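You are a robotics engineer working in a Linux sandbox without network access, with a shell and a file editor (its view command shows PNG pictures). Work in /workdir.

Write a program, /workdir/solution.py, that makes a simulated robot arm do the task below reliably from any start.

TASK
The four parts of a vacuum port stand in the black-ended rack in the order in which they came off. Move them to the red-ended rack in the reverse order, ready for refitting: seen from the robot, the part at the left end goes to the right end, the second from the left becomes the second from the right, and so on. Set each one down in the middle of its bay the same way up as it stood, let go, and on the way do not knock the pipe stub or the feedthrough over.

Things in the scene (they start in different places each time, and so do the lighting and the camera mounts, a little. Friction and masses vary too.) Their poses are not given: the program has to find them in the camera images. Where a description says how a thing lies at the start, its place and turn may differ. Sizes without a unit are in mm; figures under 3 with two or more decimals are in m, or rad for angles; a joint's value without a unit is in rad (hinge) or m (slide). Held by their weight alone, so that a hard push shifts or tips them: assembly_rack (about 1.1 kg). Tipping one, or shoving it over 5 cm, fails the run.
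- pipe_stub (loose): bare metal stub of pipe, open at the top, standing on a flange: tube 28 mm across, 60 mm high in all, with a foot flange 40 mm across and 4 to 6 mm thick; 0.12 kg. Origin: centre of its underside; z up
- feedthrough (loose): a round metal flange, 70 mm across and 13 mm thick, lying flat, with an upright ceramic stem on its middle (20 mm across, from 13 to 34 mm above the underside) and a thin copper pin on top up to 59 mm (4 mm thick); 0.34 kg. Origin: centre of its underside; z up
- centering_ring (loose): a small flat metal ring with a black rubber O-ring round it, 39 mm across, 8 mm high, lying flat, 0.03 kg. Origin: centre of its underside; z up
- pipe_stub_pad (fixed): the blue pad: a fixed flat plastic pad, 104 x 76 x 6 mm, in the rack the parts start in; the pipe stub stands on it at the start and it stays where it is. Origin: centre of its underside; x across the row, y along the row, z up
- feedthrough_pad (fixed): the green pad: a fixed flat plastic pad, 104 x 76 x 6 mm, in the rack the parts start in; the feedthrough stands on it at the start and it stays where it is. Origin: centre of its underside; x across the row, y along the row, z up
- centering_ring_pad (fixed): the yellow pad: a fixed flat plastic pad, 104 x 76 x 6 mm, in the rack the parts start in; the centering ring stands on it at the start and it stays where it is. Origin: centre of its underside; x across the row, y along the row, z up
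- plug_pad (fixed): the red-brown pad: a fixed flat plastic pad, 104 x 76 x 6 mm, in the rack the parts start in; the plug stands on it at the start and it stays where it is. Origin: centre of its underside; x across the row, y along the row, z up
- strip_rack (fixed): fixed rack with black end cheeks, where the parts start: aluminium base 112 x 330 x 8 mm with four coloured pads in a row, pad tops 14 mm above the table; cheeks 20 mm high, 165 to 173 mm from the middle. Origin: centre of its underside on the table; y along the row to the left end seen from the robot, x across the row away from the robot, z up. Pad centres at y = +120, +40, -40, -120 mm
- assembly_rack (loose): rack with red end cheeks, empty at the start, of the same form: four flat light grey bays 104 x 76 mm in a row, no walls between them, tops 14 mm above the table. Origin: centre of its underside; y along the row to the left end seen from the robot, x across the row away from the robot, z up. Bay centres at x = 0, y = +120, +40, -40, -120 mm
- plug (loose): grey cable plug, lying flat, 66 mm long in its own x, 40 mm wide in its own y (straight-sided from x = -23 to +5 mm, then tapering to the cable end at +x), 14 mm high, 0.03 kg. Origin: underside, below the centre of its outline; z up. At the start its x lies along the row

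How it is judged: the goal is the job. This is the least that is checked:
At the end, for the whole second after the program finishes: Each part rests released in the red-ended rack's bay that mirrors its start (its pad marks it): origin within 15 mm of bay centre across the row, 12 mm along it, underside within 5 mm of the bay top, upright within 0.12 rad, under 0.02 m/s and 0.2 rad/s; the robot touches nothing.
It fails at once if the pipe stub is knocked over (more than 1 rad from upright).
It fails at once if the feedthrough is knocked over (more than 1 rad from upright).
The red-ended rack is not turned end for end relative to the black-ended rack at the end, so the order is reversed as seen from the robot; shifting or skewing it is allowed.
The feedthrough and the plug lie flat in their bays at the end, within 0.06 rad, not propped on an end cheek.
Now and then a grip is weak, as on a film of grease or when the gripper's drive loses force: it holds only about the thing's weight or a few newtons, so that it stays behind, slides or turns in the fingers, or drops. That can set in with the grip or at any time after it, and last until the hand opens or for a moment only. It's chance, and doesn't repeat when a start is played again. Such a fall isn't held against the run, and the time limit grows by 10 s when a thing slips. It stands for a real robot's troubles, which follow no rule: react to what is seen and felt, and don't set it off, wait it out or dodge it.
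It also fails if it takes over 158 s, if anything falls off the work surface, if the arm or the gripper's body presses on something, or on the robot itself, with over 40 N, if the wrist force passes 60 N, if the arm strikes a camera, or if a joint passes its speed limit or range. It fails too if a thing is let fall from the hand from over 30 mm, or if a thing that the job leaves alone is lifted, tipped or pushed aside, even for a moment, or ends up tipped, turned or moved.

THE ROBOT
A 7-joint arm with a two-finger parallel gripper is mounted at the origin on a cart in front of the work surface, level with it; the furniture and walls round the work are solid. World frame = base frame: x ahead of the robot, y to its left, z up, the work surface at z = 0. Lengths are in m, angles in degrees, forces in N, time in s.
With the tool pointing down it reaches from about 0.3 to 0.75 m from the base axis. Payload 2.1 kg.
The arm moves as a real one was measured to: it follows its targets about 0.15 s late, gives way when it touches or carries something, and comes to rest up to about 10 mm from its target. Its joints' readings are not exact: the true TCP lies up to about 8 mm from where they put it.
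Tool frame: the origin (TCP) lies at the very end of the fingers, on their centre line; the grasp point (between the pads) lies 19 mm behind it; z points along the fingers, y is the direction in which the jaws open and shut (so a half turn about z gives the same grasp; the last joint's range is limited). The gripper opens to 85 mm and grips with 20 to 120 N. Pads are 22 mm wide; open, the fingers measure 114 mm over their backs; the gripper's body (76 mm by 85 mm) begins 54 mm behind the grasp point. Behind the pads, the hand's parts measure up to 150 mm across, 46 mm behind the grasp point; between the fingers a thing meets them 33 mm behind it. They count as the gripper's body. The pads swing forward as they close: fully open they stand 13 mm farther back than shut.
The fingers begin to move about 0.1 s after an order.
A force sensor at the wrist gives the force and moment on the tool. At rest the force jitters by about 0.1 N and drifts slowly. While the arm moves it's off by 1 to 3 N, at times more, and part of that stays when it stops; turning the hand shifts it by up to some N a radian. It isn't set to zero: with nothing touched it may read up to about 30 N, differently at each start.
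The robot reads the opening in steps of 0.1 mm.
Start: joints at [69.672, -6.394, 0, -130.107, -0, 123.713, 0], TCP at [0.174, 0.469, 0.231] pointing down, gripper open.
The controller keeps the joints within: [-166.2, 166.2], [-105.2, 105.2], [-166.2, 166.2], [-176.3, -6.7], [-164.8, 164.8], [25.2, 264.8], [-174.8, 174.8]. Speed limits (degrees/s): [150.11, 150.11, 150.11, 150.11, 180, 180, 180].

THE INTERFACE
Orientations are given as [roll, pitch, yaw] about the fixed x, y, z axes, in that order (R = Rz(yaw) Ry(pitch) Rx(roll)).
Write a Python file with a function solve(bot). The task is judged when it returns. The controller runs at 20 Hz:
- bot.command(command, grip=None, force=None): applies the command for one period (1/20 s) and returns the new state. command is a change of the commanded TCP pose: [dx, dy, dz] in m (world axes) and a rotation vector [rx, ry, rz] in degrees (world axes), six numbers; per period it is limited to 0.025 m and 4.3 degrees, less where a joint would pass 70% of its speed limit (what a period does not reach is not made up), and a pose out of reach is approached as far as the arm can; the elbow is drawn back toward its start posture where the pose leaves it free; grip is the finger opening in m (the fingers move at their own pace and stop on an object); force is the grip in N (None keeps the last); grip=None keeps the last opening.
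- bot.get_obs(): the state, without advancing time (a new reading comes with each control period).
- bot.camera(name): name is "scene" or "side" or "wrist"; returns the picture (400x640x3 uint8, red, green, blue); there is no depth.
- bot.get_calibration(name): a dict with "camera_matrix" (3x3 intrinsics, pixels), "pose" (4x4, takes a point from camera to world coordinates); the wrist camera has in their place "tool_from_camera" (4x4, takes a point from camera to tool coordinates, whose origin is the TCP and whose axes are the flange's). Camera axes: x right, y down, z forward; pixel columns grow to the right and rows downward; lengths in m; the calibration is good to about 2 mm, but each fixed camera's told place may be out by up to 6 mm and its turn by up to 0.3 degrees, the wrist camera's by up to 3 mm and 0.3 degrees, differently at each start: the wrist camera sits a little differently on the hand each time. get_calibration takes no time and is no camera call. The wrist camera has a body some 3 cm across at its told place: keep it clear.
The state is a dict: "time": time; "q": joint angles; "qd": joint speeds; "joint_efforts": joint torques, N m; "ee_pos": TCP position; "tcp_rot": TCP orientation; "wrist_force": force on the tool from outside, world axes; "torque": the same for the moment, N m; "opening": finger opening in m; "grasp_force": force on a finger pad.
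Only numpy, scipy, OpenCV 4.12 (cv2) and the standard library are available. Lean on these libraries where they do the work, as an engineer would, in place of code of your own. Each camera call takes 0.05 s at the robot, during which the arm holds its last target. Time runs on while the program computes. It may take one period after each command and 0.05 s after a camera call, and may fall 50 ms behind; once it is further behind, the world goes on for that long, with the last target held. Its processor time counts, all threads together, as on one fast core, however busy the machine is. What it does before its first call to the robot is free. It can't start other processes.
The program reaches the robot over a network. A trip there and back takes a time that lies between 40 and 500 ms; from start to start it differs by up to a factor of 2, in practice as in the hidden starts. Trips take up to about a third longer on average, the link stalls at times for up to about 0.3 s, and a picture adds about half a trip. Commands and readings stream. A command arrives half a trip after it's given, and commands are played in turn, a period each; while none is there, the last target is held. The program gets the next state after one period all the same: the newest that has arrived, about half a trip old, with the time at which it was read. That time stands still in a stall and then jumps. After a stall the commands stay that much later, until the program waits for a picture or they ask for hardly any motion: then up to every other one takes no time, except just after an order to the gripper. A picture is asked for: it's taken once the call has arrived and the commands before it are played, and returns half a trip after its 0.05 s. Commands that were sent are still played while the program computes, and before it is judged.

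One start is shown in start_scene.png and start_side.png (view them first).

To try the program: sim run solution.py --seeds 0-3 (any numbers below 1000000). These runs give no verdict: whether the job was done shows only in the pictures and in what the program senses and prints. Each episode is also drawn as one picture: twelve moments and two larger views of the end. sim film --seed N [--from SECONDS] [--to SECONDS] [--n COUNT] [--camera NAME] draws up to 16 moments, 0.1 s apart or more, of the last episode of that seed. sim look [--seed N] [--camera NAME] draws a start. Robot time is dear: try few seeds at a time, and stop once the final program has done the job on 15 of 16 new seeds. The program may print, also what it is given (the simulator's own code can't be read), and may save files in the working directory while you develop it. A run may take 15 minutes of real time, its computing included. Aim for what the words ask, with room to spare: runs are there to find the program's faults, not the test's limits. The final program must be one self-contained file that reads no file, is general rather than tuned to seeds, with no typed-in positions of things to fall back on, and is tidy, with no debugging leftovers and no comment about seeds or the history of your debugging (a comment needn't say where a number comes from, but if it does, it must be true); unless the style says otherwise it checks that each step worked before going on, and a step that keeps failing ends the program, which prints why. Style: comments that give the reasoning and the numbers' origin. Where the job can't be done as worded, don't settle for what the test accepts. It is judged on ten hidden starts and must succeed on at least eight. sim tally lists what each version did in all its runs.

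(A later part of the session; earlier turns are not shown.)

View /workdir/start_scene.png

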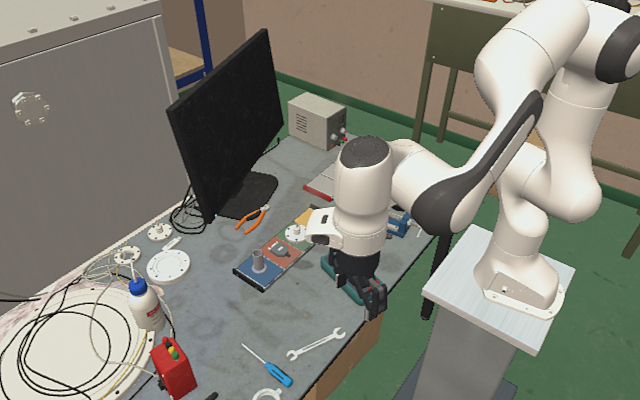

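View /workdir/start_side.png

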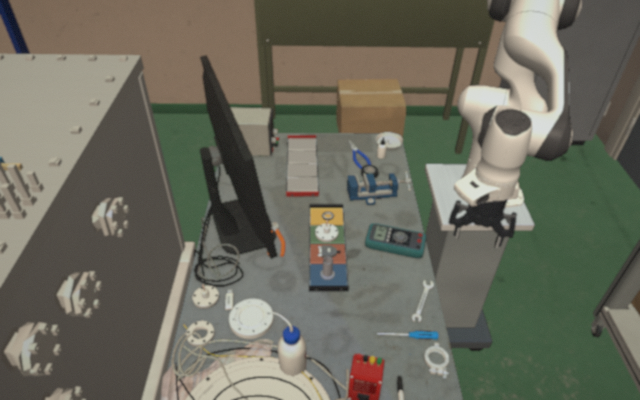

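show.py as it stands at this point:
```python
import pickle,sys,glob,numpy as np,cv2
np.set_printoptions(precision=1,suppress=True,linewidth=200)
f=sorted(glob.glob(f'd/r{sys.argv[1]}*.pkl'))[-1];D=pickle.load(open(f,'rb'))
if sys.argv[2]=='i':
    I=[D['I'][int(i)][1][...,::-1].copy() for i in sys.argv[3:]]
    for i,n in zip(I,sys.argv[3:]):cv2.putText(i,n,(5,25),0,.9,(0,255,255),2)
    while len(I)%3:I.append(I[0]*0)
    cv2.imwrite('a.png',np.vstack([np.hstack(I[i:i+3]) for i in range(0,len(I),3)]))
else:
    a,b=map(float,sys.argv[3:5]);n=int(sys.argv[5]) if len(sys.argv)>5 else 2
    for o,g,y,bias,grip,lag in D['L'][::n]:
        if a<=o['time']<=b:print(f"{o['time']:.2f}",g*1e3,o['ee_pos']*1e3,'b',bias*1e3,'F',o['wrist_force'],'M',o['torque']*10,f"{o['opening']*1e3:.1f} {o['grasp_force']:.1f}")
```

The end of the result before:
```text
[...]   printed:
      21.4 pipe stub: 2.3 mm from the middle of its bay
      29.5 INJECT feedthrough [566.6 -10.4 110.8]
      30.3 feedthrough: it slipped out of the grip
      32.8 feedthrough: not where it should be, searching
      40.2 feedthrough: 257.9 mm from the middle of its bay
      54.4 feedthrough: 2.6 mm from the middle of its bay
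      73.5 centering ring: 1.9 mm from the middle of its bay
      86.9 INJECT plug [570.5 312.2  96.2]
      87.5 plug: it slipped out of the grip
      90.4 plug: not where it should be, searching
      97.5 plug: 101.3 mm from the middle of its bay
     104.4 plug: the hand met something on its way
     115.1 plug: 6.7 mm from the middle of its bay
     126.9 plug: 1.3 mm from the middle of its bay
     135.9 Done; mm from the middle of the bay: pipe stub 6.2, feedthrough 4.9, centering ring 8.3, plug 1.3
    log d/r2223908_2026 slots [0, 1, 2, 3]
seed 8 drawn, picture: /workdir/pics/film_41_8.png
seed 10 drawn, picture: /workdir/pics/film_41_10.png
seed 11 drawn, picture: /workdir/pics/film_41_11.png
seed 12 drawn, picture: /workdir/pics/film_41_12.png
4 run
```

```bash
cd /workdir; sed -n '/INJECT/,$p' d/r2222325*.txt | head -32; echo; sed -n '/INJECT/,$p' d/r2223916*.txt;echo; sed -n '/INJECT/,$p' d/r2223908*.txt
```

```text
  18.4 [5] >> INJECT pipe stub [534.8  55.7 110.7]
  19.1 [5] >> pipe stub: it slipped out of the grip
  19.4 [5] fingers 0.0 [544.5 -92.4 120.9] gf 0
  20.3 [5] fingers 58.0 [ 554.2 -110.9  115. ] gf 0
  21.4 [6] rack [ 580.7 -124.5   17.5] -2.8 d [0.8 3.4 0.6]
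  21.4 [6] match pipe stub 0.26 reach 0.02 at [546.8 -94.   17.5] d [ 2.3 -2.1  0. ] 0.0
  21.4 [6] >> pipe stub: not where it should be, searching
  22.7 [7] match pipe stub 0.29 reach 0.1 at [445.1  -3.9  17.5] d [-99.4  88.    0. ] 0.0
  22.8 [7] match pipe stub 0.30 reach 0.1 at [ 541.3 -139.2    3.5] d [ -3.2 -47.3   0. ] 0.0
  24.2 [8] match pipe stub 0.30 reach 0.1 at [550.8 -59.4  17.5] d [-34.7 -34.8   0. ] 0.0
  24.3 [8] match pipe stub 0.29 reach 0.1 at [548.5 -58.8   3.5] d [-37.  -34.2   0. ] 0.0
  27.4 [9] match pipe stub 0.28 reach 0.1 at [ 544.6 -225.7   17.5] d [-31.2  -1.4   0. ] 0.0
  27.4 [9] match pipe stub 0.28 reach 0.1 at [ 542.2 -223.5    3.5] d [-33.7   0.8   0. ] 0.0
  31.5 [10] match pipe stub 0.66 reach 0.1 at [501.3 225.4  17.5] d [-6.1 39.4  0. ] 0.0
  31.5 [10] match pipe stub 0.58 reach 0.1 at [501.5 226.5   3.5] d [-5.9 40.5  0. ] 0.0
  32.8 [11] rack [504.1 284.8  18.1] 4.3 d [ 3.7 -1.  -0.7]
  32.8 [11] match pipe stub 0.64 reach 0.02 at [500.8 220.4  18.1] d [-0.4 -5.   0. ] 0.0
  32.8 [11] >> pipe stub: 470.6 mm from the middle of its bay
  33.9 [12] rack [502.7 283.9  18.2] 4.3 d [-1.4 -0.9  0.1]
  33.9 [12] match pipe stub 0.64 reach 0.02 at [501.6 218.8  18.2] d [ 0.7 -1.6  0. ] 0.0
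  36.5 [12] creep False z-target 1.0 xy err [-0.6 -0.2] rot [180.   -0.1  94.4] lag 0.31
  37.4 [12] fingers 0.0 [501.4 218.5  37. ] gf 0
  38.1 [12] fingers 58.0 [501.5 218.4  37. ] gf 0
  39.1 [12] >> pipe stub: the fingers shut to 0 mm
  40.0 [13] rack [503.1 284.6  17.8] 4.3 d [ 0.3  0.7 -0.4]
  40.0 [13] match pipe stub 0.63 reach 0.02 at [501.2 219.   17.8] d [-0.4  0.1  0. ] 0.0
  42.7 [13] creep False z-target 1.2 xy err [-0.2  0.4] rot [180.   -0.2  94.3] lag 0.31
  43.6 [13] fingers 0.0 [500.8 219.1  35.7] gf 0
  44.4 [13] fingers 58.0 [500.8 219.2  35.7] gf 0
  45.3 [13] >> pipe stub: the fingers shut to 0 mm
  46.1 [14] rack [503.3 284.5  17.7] 4.3 d [ 0.2 -0.1 -0.1]
  46.1 [14] match pipe stub 0.63 reach 0.02 at [501.1 218.8  17.7] d [-0.1 -0.1  0. ] 0.0

  34.0 [10] >> INJECT feedthrough [581.   38.7  55.6]
  34.5 [10] >> feedthrough: it slipped out of the grip
  34.7 [10] fingers 0.0 [593.4  11.9  59. ] gf 0
  35.5 [10] fingers 50.0 [595.7  13.6  58.2] gf 0
  37.2 [11] rack [ 576.2 -104.7   18. ] -7.0 d [-2.3  1.4  0.5]
  37.2 [11] match feedthrough 0.21 reach 0.02 at [607.2  20.1  18. ] d [13.5  7.4  0. ] 11.3
  37.2 [11] >> feedthrough: not where it should be, searching
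  38.4 [12] match feedthrough 0.87 reach 0.1 at [562.8  27.1  18. ] d [-30.9  14.4   0. ] 33.5
  38.5 [12] match feedthrough 0.61 reach 0.1 at [561.6  29.2   4. ] d [-32.1  16.5   0. ] 33.4
  39.9 [13] rack [ 578.5 -104.2   18.6] -6.7 d [2.3 0.5 0.6]
  39.9 [13] match feedthrough 0.87 reach 0.02 at [564.2  27.   18.6] d [ 1.5 -0.1  0. ] 34.0
  39.9 [13] >> feedthrough: 30.8 mm from the middle of its bay
  40.6 [14] rack [ 577.7 -104.    18.6] -6.8 d [-0.8  0.3  0.1]
  40.6 [14] match feedthrough 0.87 reach 0.02 at [563.6  27.3  18.6] d [-0.6  0.3  0. ] 33.8
  43.1 [14] creep False z-target 1.2 xy err [-0.5 -0.3] rot [179.9   0.2  83.3] lag 0.28
  43.7 [14] fingers 17.4 [564.3  27.1  36.6] gf 59
  43.9 [15] match feedthrough 0.61 reach 0.008 at [564.2  28.1  18.6] d [-0.   0.9  0. ] 34.5
  44.6 [15] >> feedthrough: it slipped out of the grip
  44.9 [15] fingers 2.1 [563.9  27.5  58.9] gf 29
  51.0 [15] creep True z-target 20.3 xy err [-0.1 -0. ] rot [180.    0.   83.2] lag 0.28
  51.7 [15] fingers 50.0 [593.3  13.7  32.8] gf 0
  53.2 [16] rack [ 577.4 -104.3   18.6] -7.0 d [-0.3 -0.3 -0.1]
  53.2 [16] match feedthrough 0.25 reach 0.02 at [606.7   8.   18.6] d [15. -7.  0.] 46.6
  53.2 [16] >> feedthrough: not where it should be, searching
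  54.8 [17] match feedthrough 0.84 reach 0.1 at [551.1  29.4  18.6] d [-40.6  14.3   0. ] 30.3
  54.9 [17] match feedthrough 0.63 reach 0.1 at [549.5  31.5   4.6] d [-42.2  16.5   0. ] 30.3
  56.5 [18] rack [ 578.  -104.3   18.3] -6.8 d [ 0.7 -0.1 -0.2]
  56.5 [18] match feedthrough 0.90 reach 0.02 at [551.9  29.2  18.3] d [ 0.8 -0.2  0. ] 30.7
  56.5 [18] >> feedthrough: 42.7 mm from the middle of its bay
  57.2 [19] rack [ 577.6 -104.5   18. ] -6.9 d [-0.4 -0.2 -0.3]
  57.2 [19] match feedthrough 0.90 reach 0.02 at [551.5  29.3  18. ] d [-0.4  0.1  0. ] 30.6
  59.7 [19] creep False z-target 0.6 xy err [ 0.6 -0.4] rot [-180.     0.    83.3] lag 0.28
  60.3 [19] fingers 17.6 [552.5  28.8  34.9] gf 59
  60.5 [20] match feedthrough 0.64 reach 0.008 at [552.6  30.4  18. ] d [0.1 1.3 0. ] 31.2
  61.5 [21] match feedthrough 0.61 reach 0.008 at [550.1  30.3  36.4] d [-0.1 -0.1  0. ] 31.0
  62.9 [22] rack [ 578.9 -103.4   18.5] -6.9 d [1.3 1.1 0.5]
  62.9 [22] match feedthrough 0.58 reach 0.008 at [589.   14.8  39.5] d [ 0.  -0.2  0. ] 31.0
  64.7 [22] creep True z-target 24.8 xy err [-0. -0.] rot [180.    0.3  83.2] lag 0.28
  65.4 [22] fingers 50.0 [592.2  13.8  35.2] gf 0
  66.9 [23] rack [ 577.1 -104.4   18.3] -7.0 d [-1.8 -1.  -0.2]
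  66.9 [23] match feedthrough 0.86 reach 0.02 at [592.1  13.9  18.3] d [-0.3 -1.5  0. ] 30.6
  66.9 [23] >> feedthrough: 0.9 mm from the middle of its bay
  69.2 [24] rack [538.3 297.5  17.5] -8.8 d [-0.5  0.6  0.4]
  69.2 [24] match centering ring 0.97 reach 0.02 at [530.4 255.   17.5] d [0.5 1.5 0. ] 0.0
  71.9 [24] creep False z-target 0.9 xy err [-0.3 -0.9] rot [179.8   0.2  81.4] lag 0.25
  72.4 [24] fingers 36.4 [531.1 254.5  19.5] gf 30
  72.6 [25] match centering ring 0.93 reach 0.008 at [531.4 256.5  17.5] d [0.3 1.5 0. ] 0.0
  74.0 [26] match centering ring 0.91 reach 0.008 at [527.6 255.3  92.5] d [-0.1 -0.2  0. ] 0.0
  76.5 [27] rack [ 578.7 -105.1   18.7] -7.0 d [ 1.6 -0.7  0.4]
  76.5 [27] match centering ring 0.90 reach 0.008 at [583.9 -63.1  91.2] d [-0.1 -0.6  0. ] 0.0
  79.1 [27] creep True z-target 23.7 xy err [-0.  0.] rot [180.   0.  83.] lag 0.22
  79.6 [27] fingers 61.0 [583.2 -67.4  19.4] gf 0
  81.4 [28] rack [ 578.1 -105.3   18. ] -7.0 d [-0.6 -0.2 -0.7]
  81.4 [28] match centering ring 0.96 reach 0.02 at [583.  -67.2  18. ] d [-0.3 -1.8  0. ] 0.0
  81.4 [28] >> centering ring: 1.6 mm from the middle of its bay
  85.4 [29] rack [536.2 297.5  18.5] -9.0 d [-2.1  0.   1. ]
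  85.6 [29] match plug 0.84 reach 0.02 at [558.5 412.1  18.5] d [-1.8  1.1  0. ] 165.5
  88.2 [29] creep False z-target 0.6 xy err [-0.7 -0.3] rot [-180.    -0.   -14.5] lag 0.22
  88.7 [29] fingers 38.8 [565.3 411.6  21.5] gf 41
  89.1 [30] match plug 0.83 reach 0.008 at [558.3 413.2  18.5] d [-0.6  0.   0. ] 165.0
  90.8 [31] match plug 0.84 reach 0.008 at [555.8 411.8  92.7] d [0.1 0.  0. ] 165.1
  92.4 [31] >> INJECT plug [564.3 111.6  95.2]
  92.9 [31] >> plug: it slipped out of the grip
  93.2 [31] fingers 0.0 [559.4 -32.8  97.3] gf 0
  94.0 [31] fingers 62.0 [559.9 -22.   97.2] gf 0
  94.9 [32] rack [ 578.5 -104.6   18. ] -6.7 d [ 0.4  0.6 -0.1]
  95.1 [32] match plug 0.35 reach 0.02 at [554.6 -43.   18. ] d [-0.1 -4.6  0. ] -0.7
  95.1 [32] >> plug: not where it should be, searching
  97.5 [33] match plug 0.35 reach 0.1 at [556.5 -42.7  18. ] d [ 1.7 -4.3  0. ] 357.1
  98.3 [33] match plug 0.36 reach 0.1 at [556.4 -41.2   4. ] d [ 1.7 -2.8  0. ] 356.7
 100.8 [34] match plug 0.46 reach 0.1 at [557.8  85.7  18. ] d [-32.2  91.    0. ] 196.5
 101.5 [34] match plug 0.36 reach 0.1 at [612.6 -46.3   4. ] d [ 22.5 -41.    0. ] 171.5
 103.4 [35] rack [ 576.3 -103.8   18.8] -7.0 d [-2.2  0.8  0.8]
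 103.7 [35] match plug 0.38 reach 0.02 at [554.7  96.    4.8] d [-3.2 10.4  0. ] 207.4
 104.4 [35] match plug 0.34 reach 0.1 at [610.5 -45.5  18.8] d [ 20.5 -40.2   0. ] 171.1
 105.2 [35] match plug 0.36 reach 0.1 at [612.5 -46.2   4.8] d [ 22.4 -40.9   0. ] 171.5
 108.2 [36] match plug 0.36 reach 0.1 at [ 607.4 -139.1   18.8] d [40.6 64.9  0. ] 272.7
 109.0 [36] match plug 0.38 reach 0.1 at [ 609.7 -133.     4.8] d [42.9 70.9  0. ] 271.9
 114.0 [37] match plug 0.29 reach 0.1 at [561.2 233.3  18.8] d [40.6 34.6  0. ] 72.5
 115.3 [37] match plug 0.29 reach 0.1 at [564.4 235.2   4.8] d [43.8 36.5  0. ] 72.4
 119.5 [38] match plug 0.29 reach 0.1 at [575.  388.6  18.8] d [23.1 -7.7  0. ] 172.3
 120.7 [38] match plug 0.29 reach 0.1 at [584.9 434.7   4.8] d [33.  38.4  0. ] 168.8
 120.7 [38] >> Stopped: the plug is not to be found upright on or near the racks

  29.5 [10] >> INJECT feedthrough [566.6 -10.4 110.8]
  30.3 [10] >> feedthrough: it slipped out of the grip
  30.5 [10] fingers 0.0 [559.3 108.  116.4] gf 0
  31.4 [10] fingers 50.0 [551.  184.3 121.6] gf 0
  32.8 [11] rack [559.3 304.9  18.2] -7.4 d [ 1.  -1.1  0.1]
  32.8 [11] match feedthrough 0.11 reach 0.02 at [567.2 111.4   4.2] d [7.9 2.2 0. ] 39.1
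  32.8 [11] >> feedthrough: not where it should be, searching
  34.6 [12] match feedthrough 0.27 reach 0.1 at [526.3 190.4  18.2] d [-33.   81.2   0. ] 3.1
  34.7 [12] match feedthrough 0.29 reach 0.1 at [526.  197.5   4.2] d [-33.4  88.2   0. ] -1.5
  36.2 [13] match feedthrough 0.29 reach 0.1 at [525.2 188.5  18.2] d [-21.2 -17.2   0. ] 16.4
  36.3 [13] match feedthrough 0.27 reach 0.1 at [565.4 192.8   4.2] d [ 19.  -12.9   0. ] 26.5
  38.7 [14] match feedthrough 0.85 reach 0.1 at [569.5   6.6  18.2] d [-5.6 40.3  0. ] 18.3
  38.8 [14] match feedthrough 0.36 reach 0.1 at [569.4   8.5   4.2] d [-5.7 42.2  0. ] 18.7
  40.2 [15] rack [ 563.  -131.9   19. ] -6.3 d [-1.2  1.2  0.8]
  40.2 [15] match feedthrough 0.84 reach 0.02 at [569.6   7.7  19. ] d [0.  1.2 0. ] 18.3
  40.2 [15] >> feedthrough: 257.9 mm from the middle of its bay
  41.1 [16] rack [ 562.6 -132.2   18.8] -6.3 d [-0.5 -0.3 -0.3]
  41.1 [16] match feedthrough 0.82 reach 0.02 at [569.1   7.5  18.8] d [-0.4 -0.2  0. ] 18.3
  44.0 [16] creep False z-target 0.9 xy err [0.4 0.5] rot [-180.    -0.2   83.6] lag 0.38
  44.6 [16] fingers 17.8 [569.5   8.1  35.9] gf 59
  44.9 [17] match feedthrough 0.55 reach 0.008 at [569.2   8.3  18.8] d [-0.2  0.8  0. ] 19.3
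  46.5 [18] match feedthrough 0.55 reach 0.008 at [565.6   8.5  90. ] d [-0.1  0.1  0. ] 19.3
  48.9 [19] rack [558.5 306.5  18.4] -7.4 d [-0.8  1.6  0.1]
  48.9 [19] match feedthrough 0.53 reach 0.008 at [554.5 265.   92.5] d [0.1 0.  0. ] 18.0
  51.9 [19] creep True z-target 24.8 xy err [0.  0.1] rot [179.6   0.3  82.6] lag 0.39
  52.6 [19] fingers 50.0 [554.4 264.7  35.1] gf 0
  54.4 [20] rack [557.6 306.5  18.9] -7.3 d [-0.9  0.1  0.5]
  54.4 [20] match feedthrough 0.89 reach 0.02 at [554.4 265.2  18.9] d [ 1.2 -1.1  0. ] 17.2
  54.4 [20] >> feedthrough: 2.6 mm from the middle of its bay
  57.7 [21] rack [ 564.4 -133.5   17.9] -6.3 d [ 1.9 -1.3 -0.8]
  57.7 [21] match centering ring 0.95 reach 0.02 at [ 562.5 -177.1   17.9] d [0.6 2.4 0. ] 0.0
  60.5 [21] creep False z-target 1.0 xy err [-0. -0.] rot [180.    0.1  83.7] lag 0.32
  61.2 [21] fingers 36.3 [ 563.7 -177.5   20.1] gf 30
  61.5 [22] match centering ring 0.93 reach 0.008 at [ 563.8 -175.9   17.9] d [0.1 1.3 0. ] 0.0
  63.2 [23] match centering ring 0.91 reach 0.008 at [ 560.3 -175.    93.7] d [-0.  -0.6  0. ] 0.0
  67.9 [24] rack [555.9 306.5  20. ] -7.4 d [-1.6 -0.   1.1]
  67.9 [24] match centering ring 0.90 reach 0.008 at [565.2 347.5  91.7] d [-0.1 -0.5  0. ] 0.0
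  71.0 [24] creep True z-target 23.4 xy err [-0. -0.] rot [-180.    -0.    82.7] lag 0.30
  71.7 [24] fingers 61.0 [561.1 344.8  20.9] gf 0
  73.5 [25] rack [556.6 306.5  19.6] -7.4 d [ 0.6  0.  -0.4]
  73.5 [25] match centering ring 0.94 reach 0.02 at [562.1 344.3  19.6] d [ 1.2 -1.7  0. ] 0.0
  73.5 [25] >> centering ring: 1.9 mm from the middle of its bay
  78.5 [26] rack [ 565.2 -136.4   17.7] -6.0 d [ 0.8 -2.9 -0.2]
  78.8 [26] match plug 0.87 reach 0.02 at [ 553.4 -256.1   17.7] d [ 2.3 -0.8  0. ] 168.0
  81.6 [26] creep False z-target 1.0 xy err [-0.1  0.1] rot [180.   0. -12.] lag 0.28
  82.1 [26] fingers 38.8 [ 560.8 -258.2   21.1] gf 41
  82.5 [27] match plug 0.86 reach 0.008 at [ 554.1 -256.7   17.7] d [ 0.8 -0.2  0. ] 167.9
  84.3 [28] match plug 0.86 reach 0.008 at [ 550.2 -254.6   93.4] d [ 0.2 -0.   0. ] 168.0
  86.9 [28] >> INJECT plug [570.5 312.2  96.2]
  87.5 [28] >> plug: it slipped out of the grip
  87.8 [28] fingers 0.0 [573.4 407.5  94.2] gf 0
  88.6 [28] fingers 62.0 [581.9 405.7  91. ] gf 0
  90.1 [29] rack [555.8 306.8  19.3] -7.5 d [-0.8  0.2 -0.3]
  90.4 [29] match plug 0.21 reach 0.02 at [591.4 396.   19.3] d [19.5 -5.   0. ] 186.0
  90.4 [29] >> plug: not where it should be, searching
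  93.9 [30] match plug 0.61 reach 0.1 at [565.8 318.7  19.3] d [ -6.  -82.2   0. ] 241.8
  95.0 [30] match plug 0.41 reach 0.1 at [566.5 316.    5.3] d [ -5.3 -84.9   0. ] 241.4
  97.1 [31] rack [557.2 306.4  19.5] -7.4 d [ 1.4 -0.3  0.2]
  97.5 [31] match plug 0.73 reach 0.02 at [567.7 324.2  19.5] d [1.9 5.5 0. ] 242.4
  97.5 [31] >> plug: 101.3 mm from the middle of its bay
  99.4 [32] rack [557.3 306.6  19.3] -7.5 d [ 0.1  0.2 -0.2]
  99.7 [32] match plug 0.78 reach 0.02 at [568.6 323.3  19.3] d [ 1.  -0.9  0. ] 242.7
 102.5 [32] creep False z-target 1.2 xy err [0.4 1.1] rot [-179.9   -0.2   62.6] lag 0.30
 103.2 [32] fingers 39.0 [570.6 335.5  25.3] gf 42
 103.7 [33] match plug 0.79 reach 0.008 at [566.9 327.2  19.3] d [1.6 2.2 0. ] 244.6
 104.4 [33] >> plug: the hand met something on its way
 104.6 [33] fingers 39.0 [574.2 330.1  64. ] gf 40
 112.2 [33] creep True z-target 18.9 xy err [-0.1  0. ] rot [-180.    -0.    82.5] lag 0.30
 113.0 [33] fingers 62.0 [574.1 435.3  19.4] gf 0
 114.8 [34] rack [555.1 306.9  19.8] -7.6 d [-2.2  0.3  0.5]
 115.1 [34] match plug 0.88 reach 0.02 at [573.7 419.8  19.8] d [ 0.7 -6.1  0. ] 264.1
 115.1 [34] >> plug: 6.7 mm from the middle of its bay
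 116.0 [35] rack [555.  306.8  19.8] -7.5 d [-0.1 -0.1  0. ]
 116.3 [35] match plug 0.88 reach 0.02 at [573.6 419.8  19.8] d [-0.1  0.   0. ] 264.2
 119.1 [35] creep False z-target 1.0 xy err [0.2 0. ] rot [180.   -0.1  84.2] lag 0.30
 119.6 [35] fingers 38.7 [576.  427.   23.3] gf 41
 120.1 [36] match plug 0.84 reach 0.008 at [575.1 421.2  19.8] d [0.1 1.5 0. ] 264.2
 121.4 [37] match plug 0.85 reach 0.008 at [573.3 419.7  35.2] d [0.1 0.1 0. ] 264.2
 122.2 [38] rack [554.4 307.6  19.5] -7.5 d [-0.6  0.8 -0.3]
 122.4 [38] match plug 0.84 reach 0.008 at [570.3 423.6  35.2] d [0.1 0.1 0. ] 263.9
 124.4 [38] creep True z-target 25.1 xy err [-0.1 -0. ] rot [-179.8   -0.3   82.4] lag 0.30
 124.9 [38] fingers 62.0 [568.9 434.   22.6] gf 0
 126.6 [39] rack [555.3 306.7  19.9] -7.6 d [ 0.9 -0.9  0.4]
 126.9 [39] match plug 0.83 reach 0.02 at [570.  426.4  19.9] d [ 1.4 -0.8  0. ] 262.4
 126.9 [39] >> plug: 1.3 mm from the middle of its bay
 130.3 [40] rack [559.4 306.   18. ] -7.2 d [ 4.1 -0.7 -1.9]
 130.3 [40] match pipe stub 0.70 reach 0.02 at [545.3 185.1  18. ] d [1.1 0.2 0. ] 0.0
 132.7 [41] rack [557.7 306.   18.7] -7.4 d [-1.7  0.1  0.7]
 132.7 [41] match feedthrough 0.88 reach 0.02 at [554.6 264.8  18.7] d [ 0.1 -0.4  0. ] 17.2
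 134.1 [42] rack [556.8 306.5  19.5] -7.4 d [-0.8  0.5  0.8]
 134.1 [42] match centering ring 0.95 reach 0.02 at [568.7 344.2  19.5] d [ 6.6 -0.1  0. ] 0.0
 135.6 [43] rack [555.5 306.9  19.8] -7.5 d [-1.4  0.4  0.3]
 135.9 [43] match plug 0.84 reach 0.02 at [570.1 426.7  19.8] d [0.2 0.3 0. ] 262.4
 135.9 [43] >> Done; mm from the middle of the bay: pipe stub 6.2, feedthrough 4.9, centering ring 8.3, plug 1.3
```

```bash
cd /workdir; python3 show.py 2222325 i 7 8 12; cp a.png b.png;  python3 show.py 2223916 i 15 34 35; cp a.png c.png; python3 show.py 2223908 i 32 40 41; python3 -c "
import cv2,numpy as np
cv2.imwrite('a.png',np.vstack([cv2.imread(f) for f in('b.png','c.png','a.png')]))"; python3 show.py 2223916 l 43.9 46.5 1;python3 show.py 2223908 l 29.3 32 2
```

View /workdir/a.png

```text
43.91 [563.6  27.3  34.7] [564.2  27.1  36.5] b [3.2 0.  0.6] F [-5.5  3.5 -4.3] M [-1.  -1.4  0.5] 18.5 30.1
43.96 [563.6  27.3  34.7] [564.2  27.2  36.5] b [-0.5 -0.1  2.2] F [-5.4  3.5 -4.2] M [-0.9 -1.4  0.5] 18.5 30.0
44.00 [563.6  27.3  34.7] [564.2  27.2  36.5] b [-4.3 -0.3  3.9] F [-5.5  3.5 -4.3] M [-0.9 -1.4  0.5] 18.5 30.0
44.05 [563.6  27.3  35.8] [564.2  27.1  36.5] b [-4.3 -0.3  3.9] F [-5.5  3.5 -4.2] M [-0.9 -1.4  0.4] 18.5 30.0
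44.10 [563.6  27.3  39. ] [564.2  27.1  36.5] b [-4.3 -0.3  3.7] F [-5.4  3.4 -4.3] M [-0.8 -1.4  0.5] 18.5 30.0
44.16 [563.6  27.3  43.6] [564.2  27.2  36.5] b [-4.4 -0.3  3.7] F [-4.8  3.5 -4.6] M [-0.9 -2.9  0.6] 18.5 30.0
44.21 [563.6  27.3  48.6] [564.2  27.1  36.4] b [-4.5 -0.3  3.7] F [-4.7  3.5 -4.6] M [-0.8 -3.2  0.5] 18.5 30.0
44.26 [563.6  27.3  53.2] [564.2  27.2  36.5] b [-4.5 -0.3  3.7] F [-4.9  3.4 -4.7] M [-0.9 -2.5  0.5] 18.5 30.0
44.30 [563.6  27.3  56.3] [564.2  27.2  36.6] b [-4.6 -0.2  3.7] F [-5.   3.4 -6.6] M [-1.  -2.7  0.6] 18.5 30.0
44.35 [563.6  27.3  57.5] [564.1  27.1  37. ] b [-4.6 -0.2  3.7] F [-5.5  3.4 -7.4] M [-1.  -1.9  0.6] 18.5 29.5
44.40 [563.6  27.3  57.5] [564.1  27.2  38.5] b [-4.7 -0.2  3.7] F [-5.8  3.4 -7.3] M [-1.2 -0.2  0.6] 18.5 27.8
44.46 [563.6  27.3  57.5] [564.2  27.2  42.1] b [-4.7 -0.2  3.7] F [-6.1  3.4 -6.8] M [-0.9  1.2  0.6] 18.5 23.7
44.51 [563.6  27.3  57.5] [564.1  27.3  46.1] b [-4.8 -0.2  3.7] F [-7.   3.3 -5.8] M [-0.7  2.3  0.5] 18.5 17.7
44.53 [563.6  27.3  57.5] [564.   27.3  48.4] b [-4.8 -0.2  3.7] F [-6.7  3.7 -5.2] M [-0.6  1.5  0.5] 18.5 13.9
44.60 [563.6  27.3  57.5] [564.8  27.4  54. ] b [-4.9 -0.2  3.7] F [-4.6  3.7 -2.1] M [-1.5 -2.8  0.5] 12.8 0.0
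44.66 [563.6  27.3  57.5] [564.5  27.4  57.6] b [-5.  -0.2  3.7] F [-6.4  3.7 -4.7] M [-0.5  1.3  0.4] 3.3 6.3
44.69 [563.6  27.3  57.5] [564.1  27.5  58.6] b [-5.  -0.2  3.7] F [-5.1  3.5 -6. ] M [-1.6 -3.   0.7] 2.1 29.2
44.69 [563.6  27.3  57.5] [564.1  27.5  58.6] b [-5.  -0.2  3.7] F [-5.1  3.5 -6. ] M [-1.6 -3.   0.7] 2.1 29.2
44.69 [563.6  27.3  57.5] [564.1  27.5  58.6] b [-5.  -0.2  3.7] F [-5.1  3.5 -6. ] M [-1.6 -3.   0.7] 2.1 29.2
44.86 [563.6  27.3  57.5] [563.9  27.5  58.9] b [-5.  -0.2  3.7] F [-6.   3.7 -3. ] M [-0.2  0.2  0.5] 2.1 29.4
44.90 [563.6  27.3  57.5] [563.9  27.5  58.9] b [-5.  -0.2  3.7] F [-6.   3.7 -3. ] M [-0.4  0.1  0.6] 2.1 29.4
44.96 [563.6  27.3  57.5] [563.9  27.5  58.9] b [-4.8 -0.2  3.8] F [-6.   3.6 -3. ] M [-0.5  0.1  0.4] 2.1 29.4
45.01 [563.6  27.3  57.5] [563.9  27.5  58.9] b [-4.5 -0.2  3.8] F [-6.   3.6 -3. ] M [-0.5  0.1  0.5] 2.1 29.4
45.05 [563.6  27.3  57.5] [563.9  27.5  58.9] b [-4.3 -0.1  3.9] F [-5.9  3.7 -3. ] M [-0.5  0.2  0.6] 2.1 29.4
45.11 [563.6  27.3  58.7] [563.9  27.5  59. ] b [-4.3 -0.1  3.9] F [-6.   3.7 -2.9] M [-0.5  0.1  0.5] 2.1 29.4
45.16 [563.6  27.3  62.3] [563.9  27.5  59. ] b [-4.3 -0.2  3.8] F [-6.   3.6 -3. ] M [-0.4  0.   0.6] 2.1 29.4
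45.19 [563.6  27.3  67.8] [563.9  27.5  58.9] b [-4.4 -0.2  3.8] F [-6.   3.7 -3. ] M [-0.4  0.1  0.5] 2.1 29.4
45.26 [563.6  27.3  74.5] [563.9  27.5  59. ] b [-4.4 -0.2  3.8] F [-6.   3.6 -3. ] M [-0.5  0.1  0.5] 2.1 29.4
45.31 [563.6  27.3  81.6] [564.   27.5  59. ] b [-4.4 -0.2  3.8] F [-5.3  3.6 -5.7] M [-0.5 -1.6  0.6] 2.1 29.3
45.35 [563.6  27.3  88.3] [564.   27.5  59.2] b [-4.4 -0.2  3.8] F [-5.5  3.5 -6.9] M [-0.9 -1.1  0.5] 2.1 29.2
45.38 [563.6  27.3  93.8] [564.1  27.5  59.7] b [-4.5 -0.2  3.8] F [-5.6  3.6 -7.4] M [-1.2 -0.8  0.5] 2.1 29.2
45.46 [563.6  27.3  97.4] [564.3  27.6  63.4] b [-4.5 -0.3  3.8] F [-6.2  3.6 -7.5] M [-1.4  1.2  0.6] 1.9 29.2
45.51 [563.6  27.3  98.6] [564.5  27.6  68.3] b [-4.6 -0.3  3.8] F [-5.7  3.1 -7.1] M [-1.4  1.4  0.5] 1.5 29.2
45.55 [564.7  26.8  98.6] [564.9  27.6  73.7] b [-4.7 -0.3  3.8] F [-5.6  2.6 -6.5] M [-1.3  1.6  0.5] 0.7 26.0
45.61 [567.8  25.4  98.6] [565.6  27.7  82.6] b [-4.8 -0.4  3.8] F [-5.3  3.9 -5.2] M [-1.  -0.3  0.5] 0.0 0.0
45.63 [572.3  23.3  98.6] [566.1  27.7  86.7] b [-5.  -0.4  3.8] F [-4.8  3.5 -4.2] M [-0.8 -0.7  0.5] 0.0 0.0
45.70 [577.8  20.7  98.6] [566.5  27.7  96.4] b [-5.3 -0.4  3.8] F [-5.3  3.5 -3. ] M [-1.  -0.2  0.6] 0.0 0.0
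45.76 [583.2  18.2  98.6] [566.3  27.5 102. ] b [-5.4 -0.5  3.9] F [-5.9  3.4 -3. ] M [-0.8 -0.2  0.6] 0.0 0.0
45.80 [587.8  16.1  98.6] [566.3  27.  103.9] b [-5.3 -0.7  3.7] F [-6.2  3.6 -3.1] M [-0.5  0.2  0.5] 0.0 0.0
45.86 [590.8  14.7  98.6] [567.1  25.5 104.7] b [-5.2 -0.9  3.3] F [-5.7  4.2 -4.5] M [-0.6 -0.1  0.5] 0.0 0.0
45.88 [591.9  14.2  98.6] [567.7  24.6 104.7] b [-5.2 -0.9  2.8] F [-6.3  4.1 -4.4] M [-0.5  0.4  0.5] 0.0 0.0
45.88 [591.9  14.2  98.6] [567.7  24.6 104.7] b [-5.1 -0.8  2.4] F [-6.3  4.1 -4.4] M [-0.5  0.4  0.5] 0.0 0.0
46.01 [591.9  14.2  98.6] [575.2  17.9 105.6] b [-5.1 -0.8  2.4] F [-5.4  4.  -4.2] M [-1.  -0.   0.6] 0.0 0.0
46.05 [591.9  14.2  98.6] [578.6  15.7 105.7] b [-5.  -0.5  1.9] F [-5.3  3.6 -3.9] M [-1.3 -0.7  0.5] 0.0 0.0
46.10 [591.9  14.2  98.6] [581.9  13.5 105.3] b [-4.8 -0.1  1.4] F [-4.9  3.2 -3.5] M [-1.5 -0.9  0.5] 0.0 0.0
46.16 [591.9  14.2  98.6] [584.4  12.3 104.2] b [-4.6  0.3  0.9] F [-5.   3.1 -4.1] M [-1.4 -0.6  0.6] 0.0 0.0
46.20 [591.9  14.2  98.6] [585.4  12.1 103.1] b [-4.4  0.8  0.4] F [-4.7  3.3 -4. ] M [-1.3 -0.6  0.5] 0.0 0.0
46.25 [591.9  14.2  98.6] [586.1  12.2 101.8] b [-4.2  1.2 -0.1] F [-5.5  3.5 -4. ] M [-0.8 -0.4  0.5] 0.0 0.0
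46.30 [591.9  14.2  98.6] [586.5  12.3 100.8] b [-4.   1.6 -0.4] F [-5.5  3.2 -4.1] M [-1.  -0.4  0.5] 0.0 0.0
46.36 [591.9  14.2  98.6] [586.7  12.5  99.9] b [-3.5  1.7 -0.6] F [-5.8  3.3 -4.3] M [-1.  -0.3  0.5] 0.0 0.0
46.41 [591.9  14.2  98.6] [586.8  12.8  99.4] b [-3.   1.9 -0.7] F [-5.7  3.3 -4.4] M [-1.  -0.3  0.5] 0.0 0.0
46.45 [591.9  14.2  98.6] [586.9  13.1  99.2] b [-2.5  2.  -0.8] F [-5.7  3.5 -4.3] M [-0.9 -0.2  0.4] 0.0 0.0
29.40 [568.7 -53.5 110.8] [567.8 -90.  107. ] b [-5.4 -2.1  4.7] F [ 2.8  9.5 -6.4] M [-5.3  0.2 -3.6] 17.6 58.7
29.50 [567.7 -33.6 110.8] [567.8 -89.9 107. ] b [-4.8 -2.   5.4] F [ 2.8  9.4 -6.5] M [-5.4  0.1 -3.5] 17.6 58.7
29.59 [566.6 -10.4 110.8] [567.9 -89.  107. ] b [-4.3 -2.   6.2] F [ 2.7  8.9 -6.4] M [-6.3  0.4 -3.5] 17.6 58.7
29.69 [565.3  15.4 110.8] [568.5 -84.2 106.8] b [-3.9 -2.   6.9] F [ 2.7  8.3 -6.7] M [-6.7  0.  -3.6] 17.6 58.7
29.77 [563.9  43.2 110.8] [568.9 -75.7 106.2] b [-3.6 -2.   7.7] F [ 2.8  8.1 -6.3] M [-6.8 -0.  -3.4] 17.6 58.6
29.90 [562.5  72.2 110.8] [569.1 -55.5 105.1] b [-3.5 -2.   8.6] F [ 2.7  7.6 -6.8] M [-6.6 -0.1 -3.5] 17.6 58.6
29.99 [561.1 101.6 110.8] [568.8 -35.9 105.3] b [-3.6 -2.   9.6] F [ 3.5  8.4 -7.1] M [-6.3 -0.2 -3.5] 17.6 58.6
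30.07 [559.6 130.6 110.8] [568.5 -17.7 106.3] b [-3.8 -2.  10.6] F [ 2.8  9.2 -3.5] M [-5.5  0.7 -3.5] 23.4 0.0
30.20 [558.3 158.4 110.8] [569.   17.9 112.1] b [-4.2 -2.  11.1] F [ 2.9 10.2 -1.5] M [-5.4  0.1 -3.4] 25.0 0.0
30.31 [557.  184.3 110.8] [567.1  49.  115.2] b [-4.7 -2.  10.8] F [ 3.   9.2 -3. ] M [-5.1  0.4 -3.5] 12.9 0.0
30.41 [557.  184.3 110.8] [563.9  78.5 116.1] b [-5.  -2.  10.5] F [ 2.6  8.8 -1.8] M [-5.  -0.1 -3.5] 0.3 0.0
30.51 [557.  184.3 110.8] [559.3 108.  116.4] b [-5.  -2.  10.5] F [ 2.4 10.  -2.5] M [-4.9  0.5 -3.5] 0.0 0.0
30.59 [557.  184.3 110.8] [555.7 132.  117.7] b [-5.  -2.  10.5] F [ 2.1  9.  -3.4] M [-4.9  0.5 -3.5] 0.0 0.0
30.71 [557.  184.3 110.8] [551.8 164.  121.6] b [-5.  -2.  10.5] F [ 2.7 10.8 -2.6] M [-4.6  0.5 -3.5] 0.0 0.0
30.80 [557.  184.3 110.8] [548.8 185.  123.9] b [-5.  -2.  10.5] F [ 2.3 13.2 -2.6] M [-2.5  0.9 -3.4] 0.0 0.0
30.90 [557.  184.3 110.8] [547.3 193.2 123.7] b [-5.  -2.  10.5] F [ 2.3 11.3 -2.5] M [-3.1  1.1 -3.5] 0.0 0.0
30.97 [557.  184.3 110.8] [548.1 191.  122.7] b [-5.  -2.  10.5] F [ 2.4  9.6 -2.6] M [-4.5  0.8 -3.6] 0.0 0.0
31.07 [557.  184.3 110.8] [550.2 185.  121.5] b [-5.  -2.  10.5] F [ 2.9  8.7 -1.9] M [-5.6  0.4 -3.7] 14.5 0.0
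31.21 [557.  184.3 110.8] [551.1 183.3 121.4] b [-5.  -2.  10.5] F [ 2.7  9.6 -2.1] M [-5.1  0.5 -3.7] 34.6 0.0
31.27 [557.  184.3 110.8] [551.1 183.7 121.5] b [-5.  -2.  10.5] F [ 2.9  9.6 -2.1] M [-4.9  0.5 -3.7] 44.4 0.0
31.39 [557.  184.3 110.8] [551.  184.2 121.6] b [-5.  -2.  10.5] F [ 2.6  9.4 -2.2] M [-4.9  0.6 -3.7] 50.0 0.0
31.42 [551.  184.3 121.6] [551.  184.3 121.6] b [-1.8 -1.   6.7] F [ 2.7  9.5 -2.2] M [-4.9  0.6 -3.7] 50.0 0.0
31.61 [551.  184.3 121.6] [551.1 183.9 121.5] b [ 4.6  1.2 -0.9] F [ 2.6  9.4 -2.2] M [-5.   0.6 -3.6] 50.0 0.0
31.68 [551.  184.3 121.6] [551.2 183.7 121.5] b [ 4.6  1.2 -0.9] F [ 2.7  9.5 -2.4] M [-5.   0.6 -3.5] 50.0 0.0
31.81 [551.  184.3 121.6] [551.2 183.6 121.4] b [ 4.5  1.3 -0.9] F [ 2.8  9.3 -2.3] M [-5.   0.5 -3.6] 50.0 0.0
31.90 [551.  184.3 121.6] [551.3 183.5 121.4] b [ 4.5  1.4 -0.9] F [ 2.7  9.3 -2.4] M [-5.1  0.7 -3.6] 50.0 0.0
32.00 [551.  184.3 121.6] [551.8 184.4 122.1] b [ 4.4  1.5 -0.9] F [ 2.8  9.3 -2.1] M [-4.6  0.4 -3.5] 50.0 0.0
```

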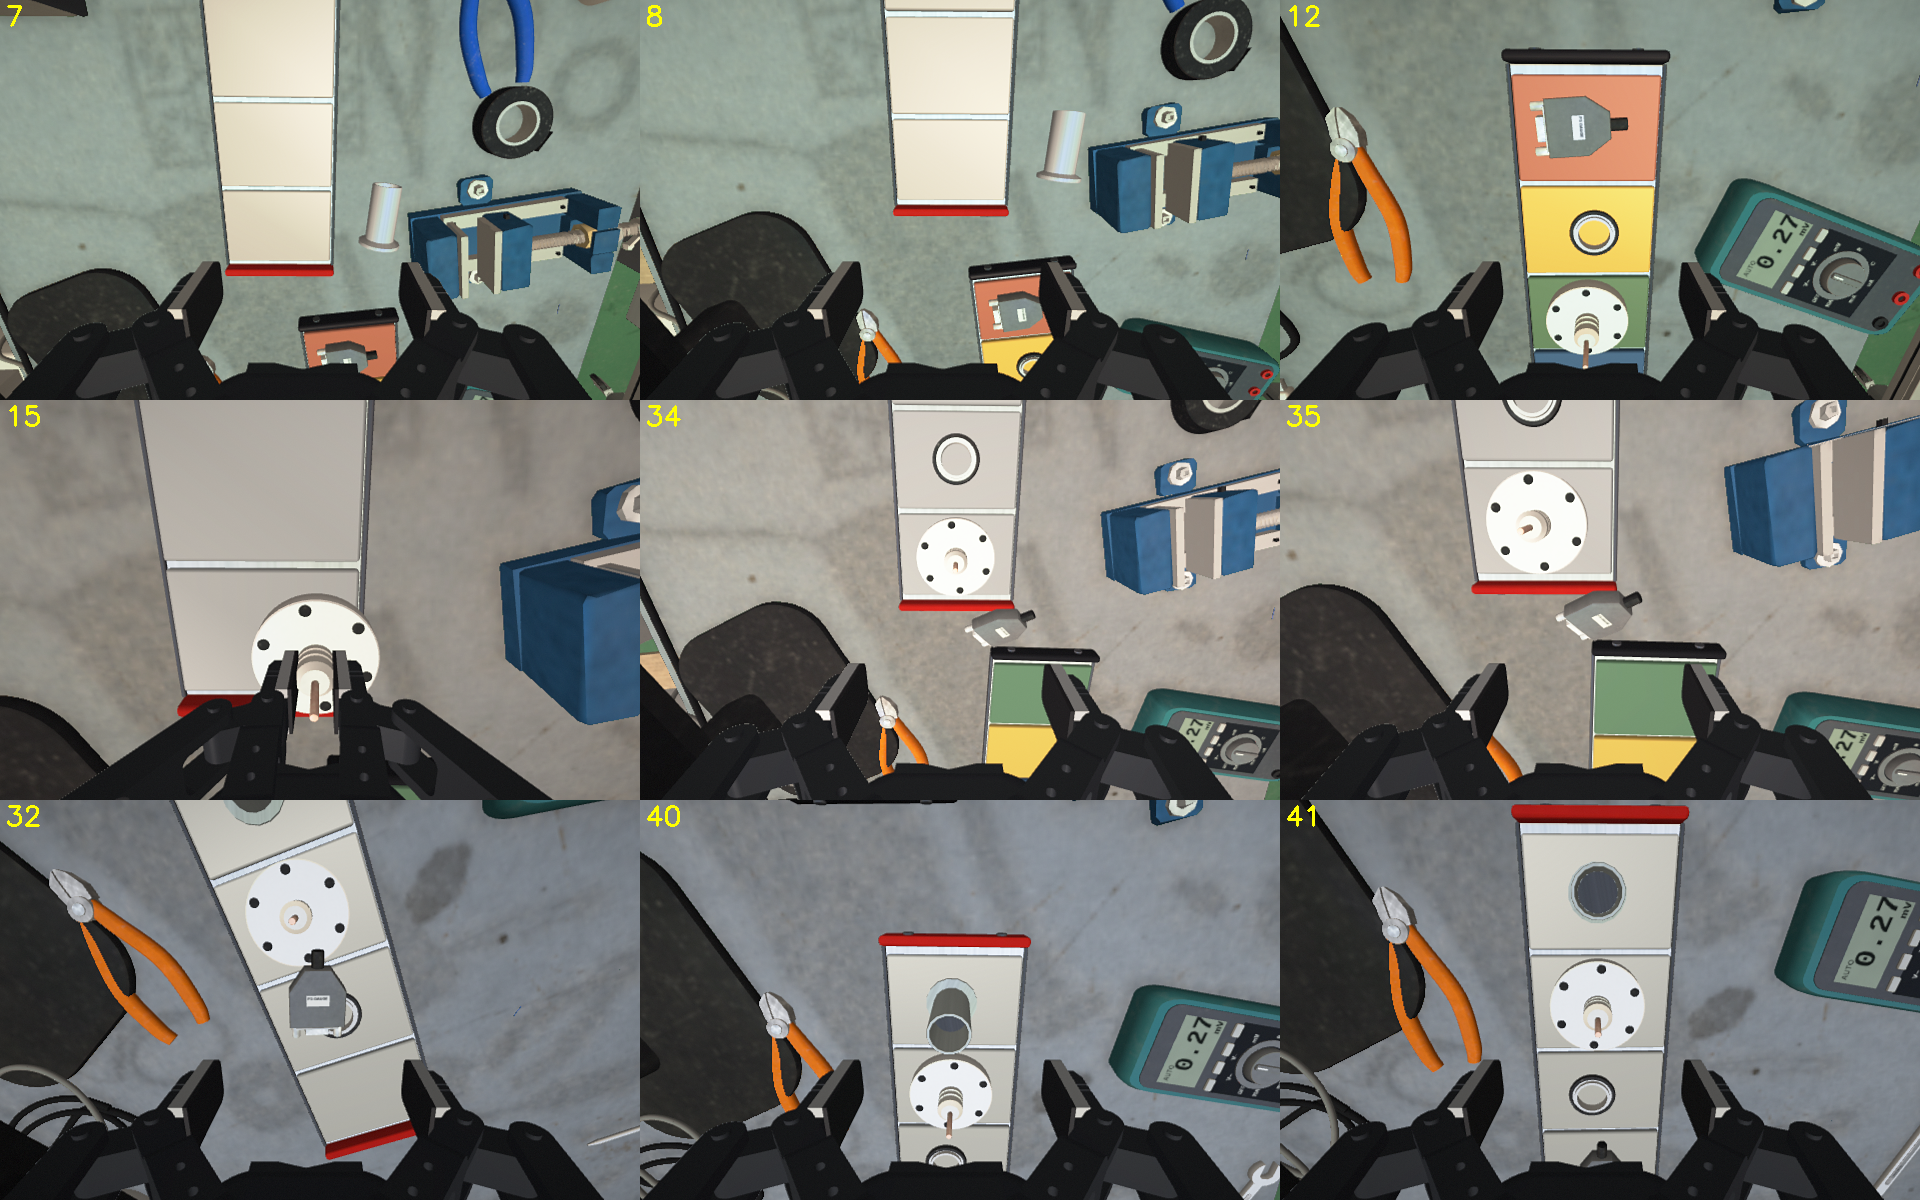

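```bash
cd /workdir; cat > t7.py <<'E'
import pickle,glob,sys,numpy as np
tot=0;T=0
for f in sorted(glob.glob('d/r*.pkl')):
    if len(sys.argv)>1 and f<'d/r'+sys.argv[1]:continue
    L=pickle.load(open(f,'rb'))['L'];i=0
    while i<len(L):
        if L[i][4]==0:
            j=i+1
            while j<len(L) and not L[j][4]:j+=1
            seg=[l[0] for l in L[i:j]];g=np.array([o['grasp_force'] for o in seg]);w=np.array([o['opening'] for o in seg])*1e3;t=np.array([o['time'] for o in seg])
            k=np.argmax(g>10)
            if g.max()>10:
                k+=2;tot+=1;T+=t[-1]-t[k];ref=np.median(g[k:k+2])
                bad=np.flatnonzero((np.abs(g[k:]-ref)>.15*ref)|(np.abs(w[k:]-w[k])>.35))
                if len(bad) or min(abs(ref-np.array([30,40,50,60])))>4:
                    b=bad[0]+k if len(bad) else k;print(f[3:10],f't={t[b]:.1f} (+{t[b]-t[k]:.1f})','w',w[max(b-2,0):b+10].round(1),'g',g[max(b-2,0):b+10].round())
            i=j
        else:i+=1
print(tot,T)
E
python3 t7.py
```

```text
2211266 t=32.9 (+0.5) w [18.1 18.1 18.8 18.9 18.9 17.7 17.7 17.7 17.7 17.7 17.7 17.7] g [51. 51. 28. 24. 22. 49. 49. 49. 49. 49. 49. 49.]
2215185 t=64.8 (+0.5) w [38.8 38.8 39.9 39.9 39.9 39.9 39.9 39.9 39.9 39.9 39.9 39.9] g [41. 41.  3.  3.  3.  3.  3.  3.  3.  3.  3.  3.]
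2215263 t=45.6 (+0.3) w [36.4 36.4 38.6 38.6 38.6 38.6 38.6 38.6 38.6 38.6 38.6 38.6] g [31. 31.  2.  2.  2.  2.  2.  2.  2.  2.  1.  1.]
2215263 t=63.9 (+10.2) w [36.4 36.4 36.4 36.4 36.4 36.4 36.4] g [30. 30. 36. 32. 32. 32. 33.]
2215263 t=78.5 (+0.5) w [38.7 38.7 39.5 39.5 39.5 39.5 39.5 39.5 39.5 39.5 39.5 39.5] g [41. 41. 16. 16. 16. 16. 16. 16. 16. 16. 15. 15.]
2217651 t=12.9 (+0.0) w [27.  26.9 26.9 27.5 27.5 27.5 27.5 27.5 27.5 27.5 27.5 27.5] g [49. 49. 49. 17. 17. 17. 17. 17. 17. 17. 17. 16.]
2217651 t=53.4 (+9.5) w [36.4 36.4 36.4 36.3 36.3 36.3 36.3 36.3 36.3] g [30. 30. 38. 30. 35. 33. 33. 34. 34.]
2219103 t=63.8 (+0.0) w [38.8 38.8 38.8 39.8 39.8 39.8 39.8 39.8 39.8 39.8 39.8 39.8] g [41. 41. 41.  7.  7.  7.  7.  7.  7.  7.  7.  7.]
2222325 t=18.8 (+4.1) w [26.9 26.9 32.2 33.  33.  33.  28.3 19.7 12.2  6.   0.7  0. ] g [49. 49.  0.  0.  0.  0.  0.  0.  0.  0.  0.  0.]
2223329 t=14.2 (+0.0) w [26.9 26.9 26.9 27.7 27.7 27.7 27.7 27.7 27.7 27.7 27.7 27.7] g [49. 49. 49. 14. 14. 14. 14. 14. 14. 14. 14. 14.]
2223329 t=32.4 (+3.5) w [17.7 17.7 18.2 22.3 25.  25.  25.  17.8 10.5  8.   8.   0. ] g [59. 59. 39.  0.  0.  0.  0.  0.  0.  0.  0.  0.]
2223329 t=58.5 (+1.8) w [36.2 36.2 41.  43.9 44.  44.  39.2 31.9 24.5 19.4 14.5  4.5] g [30. 30.  0.  0.  0.  0.  0.  0.  0.  0.  0.  0.]
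2223908 t=30.1 (+2.9) w [17.6 17.6 21.1 23.4 25.  25.  20.2 12.9  5.5  0.3  0.   0. ] g [59. 59.  0.  0.  0.  0.  0.  0.  0.  0.  0.  0.]
2223908 t=87.3 (+5.2) w [38.8 38.8 45.  45.  45.  40.3 35.4 25.5 18.  11.7  6.6  0.1] g [41. 41.  0.  0.  0.  0.  0.  0.  0.  0.  0.  0.]
2223916 t=34.2 (+2.1) w [17.6 17.6 18.2 23.5 25.  25.  25.  19.2 10.5  4.3  0.1  0. ] g [59. 59. 39.  0.  0.  0.  1.  1.  1.  0.  0.  0.]
2223916 t=43.7 (+0.0) w [17.4 17.4 17.4 18.5 18.5 18.5 18.5 18.5 18.5 18.5 18.5 18.5] g [59. 59. 59. 30. 30. 30. 30. 30. 30. 30. 30. 30.]
2223916 t=92.6 (+3.9) w [38.8 38.8 39.4 42.4 45.  45.  44.4 39.1 30.5 23.  15.4  8. ] g [41. 41. 23.  0.  0.  0.  0.  0.  0.  0.  0.  0.]
59 417.1833999999999
```

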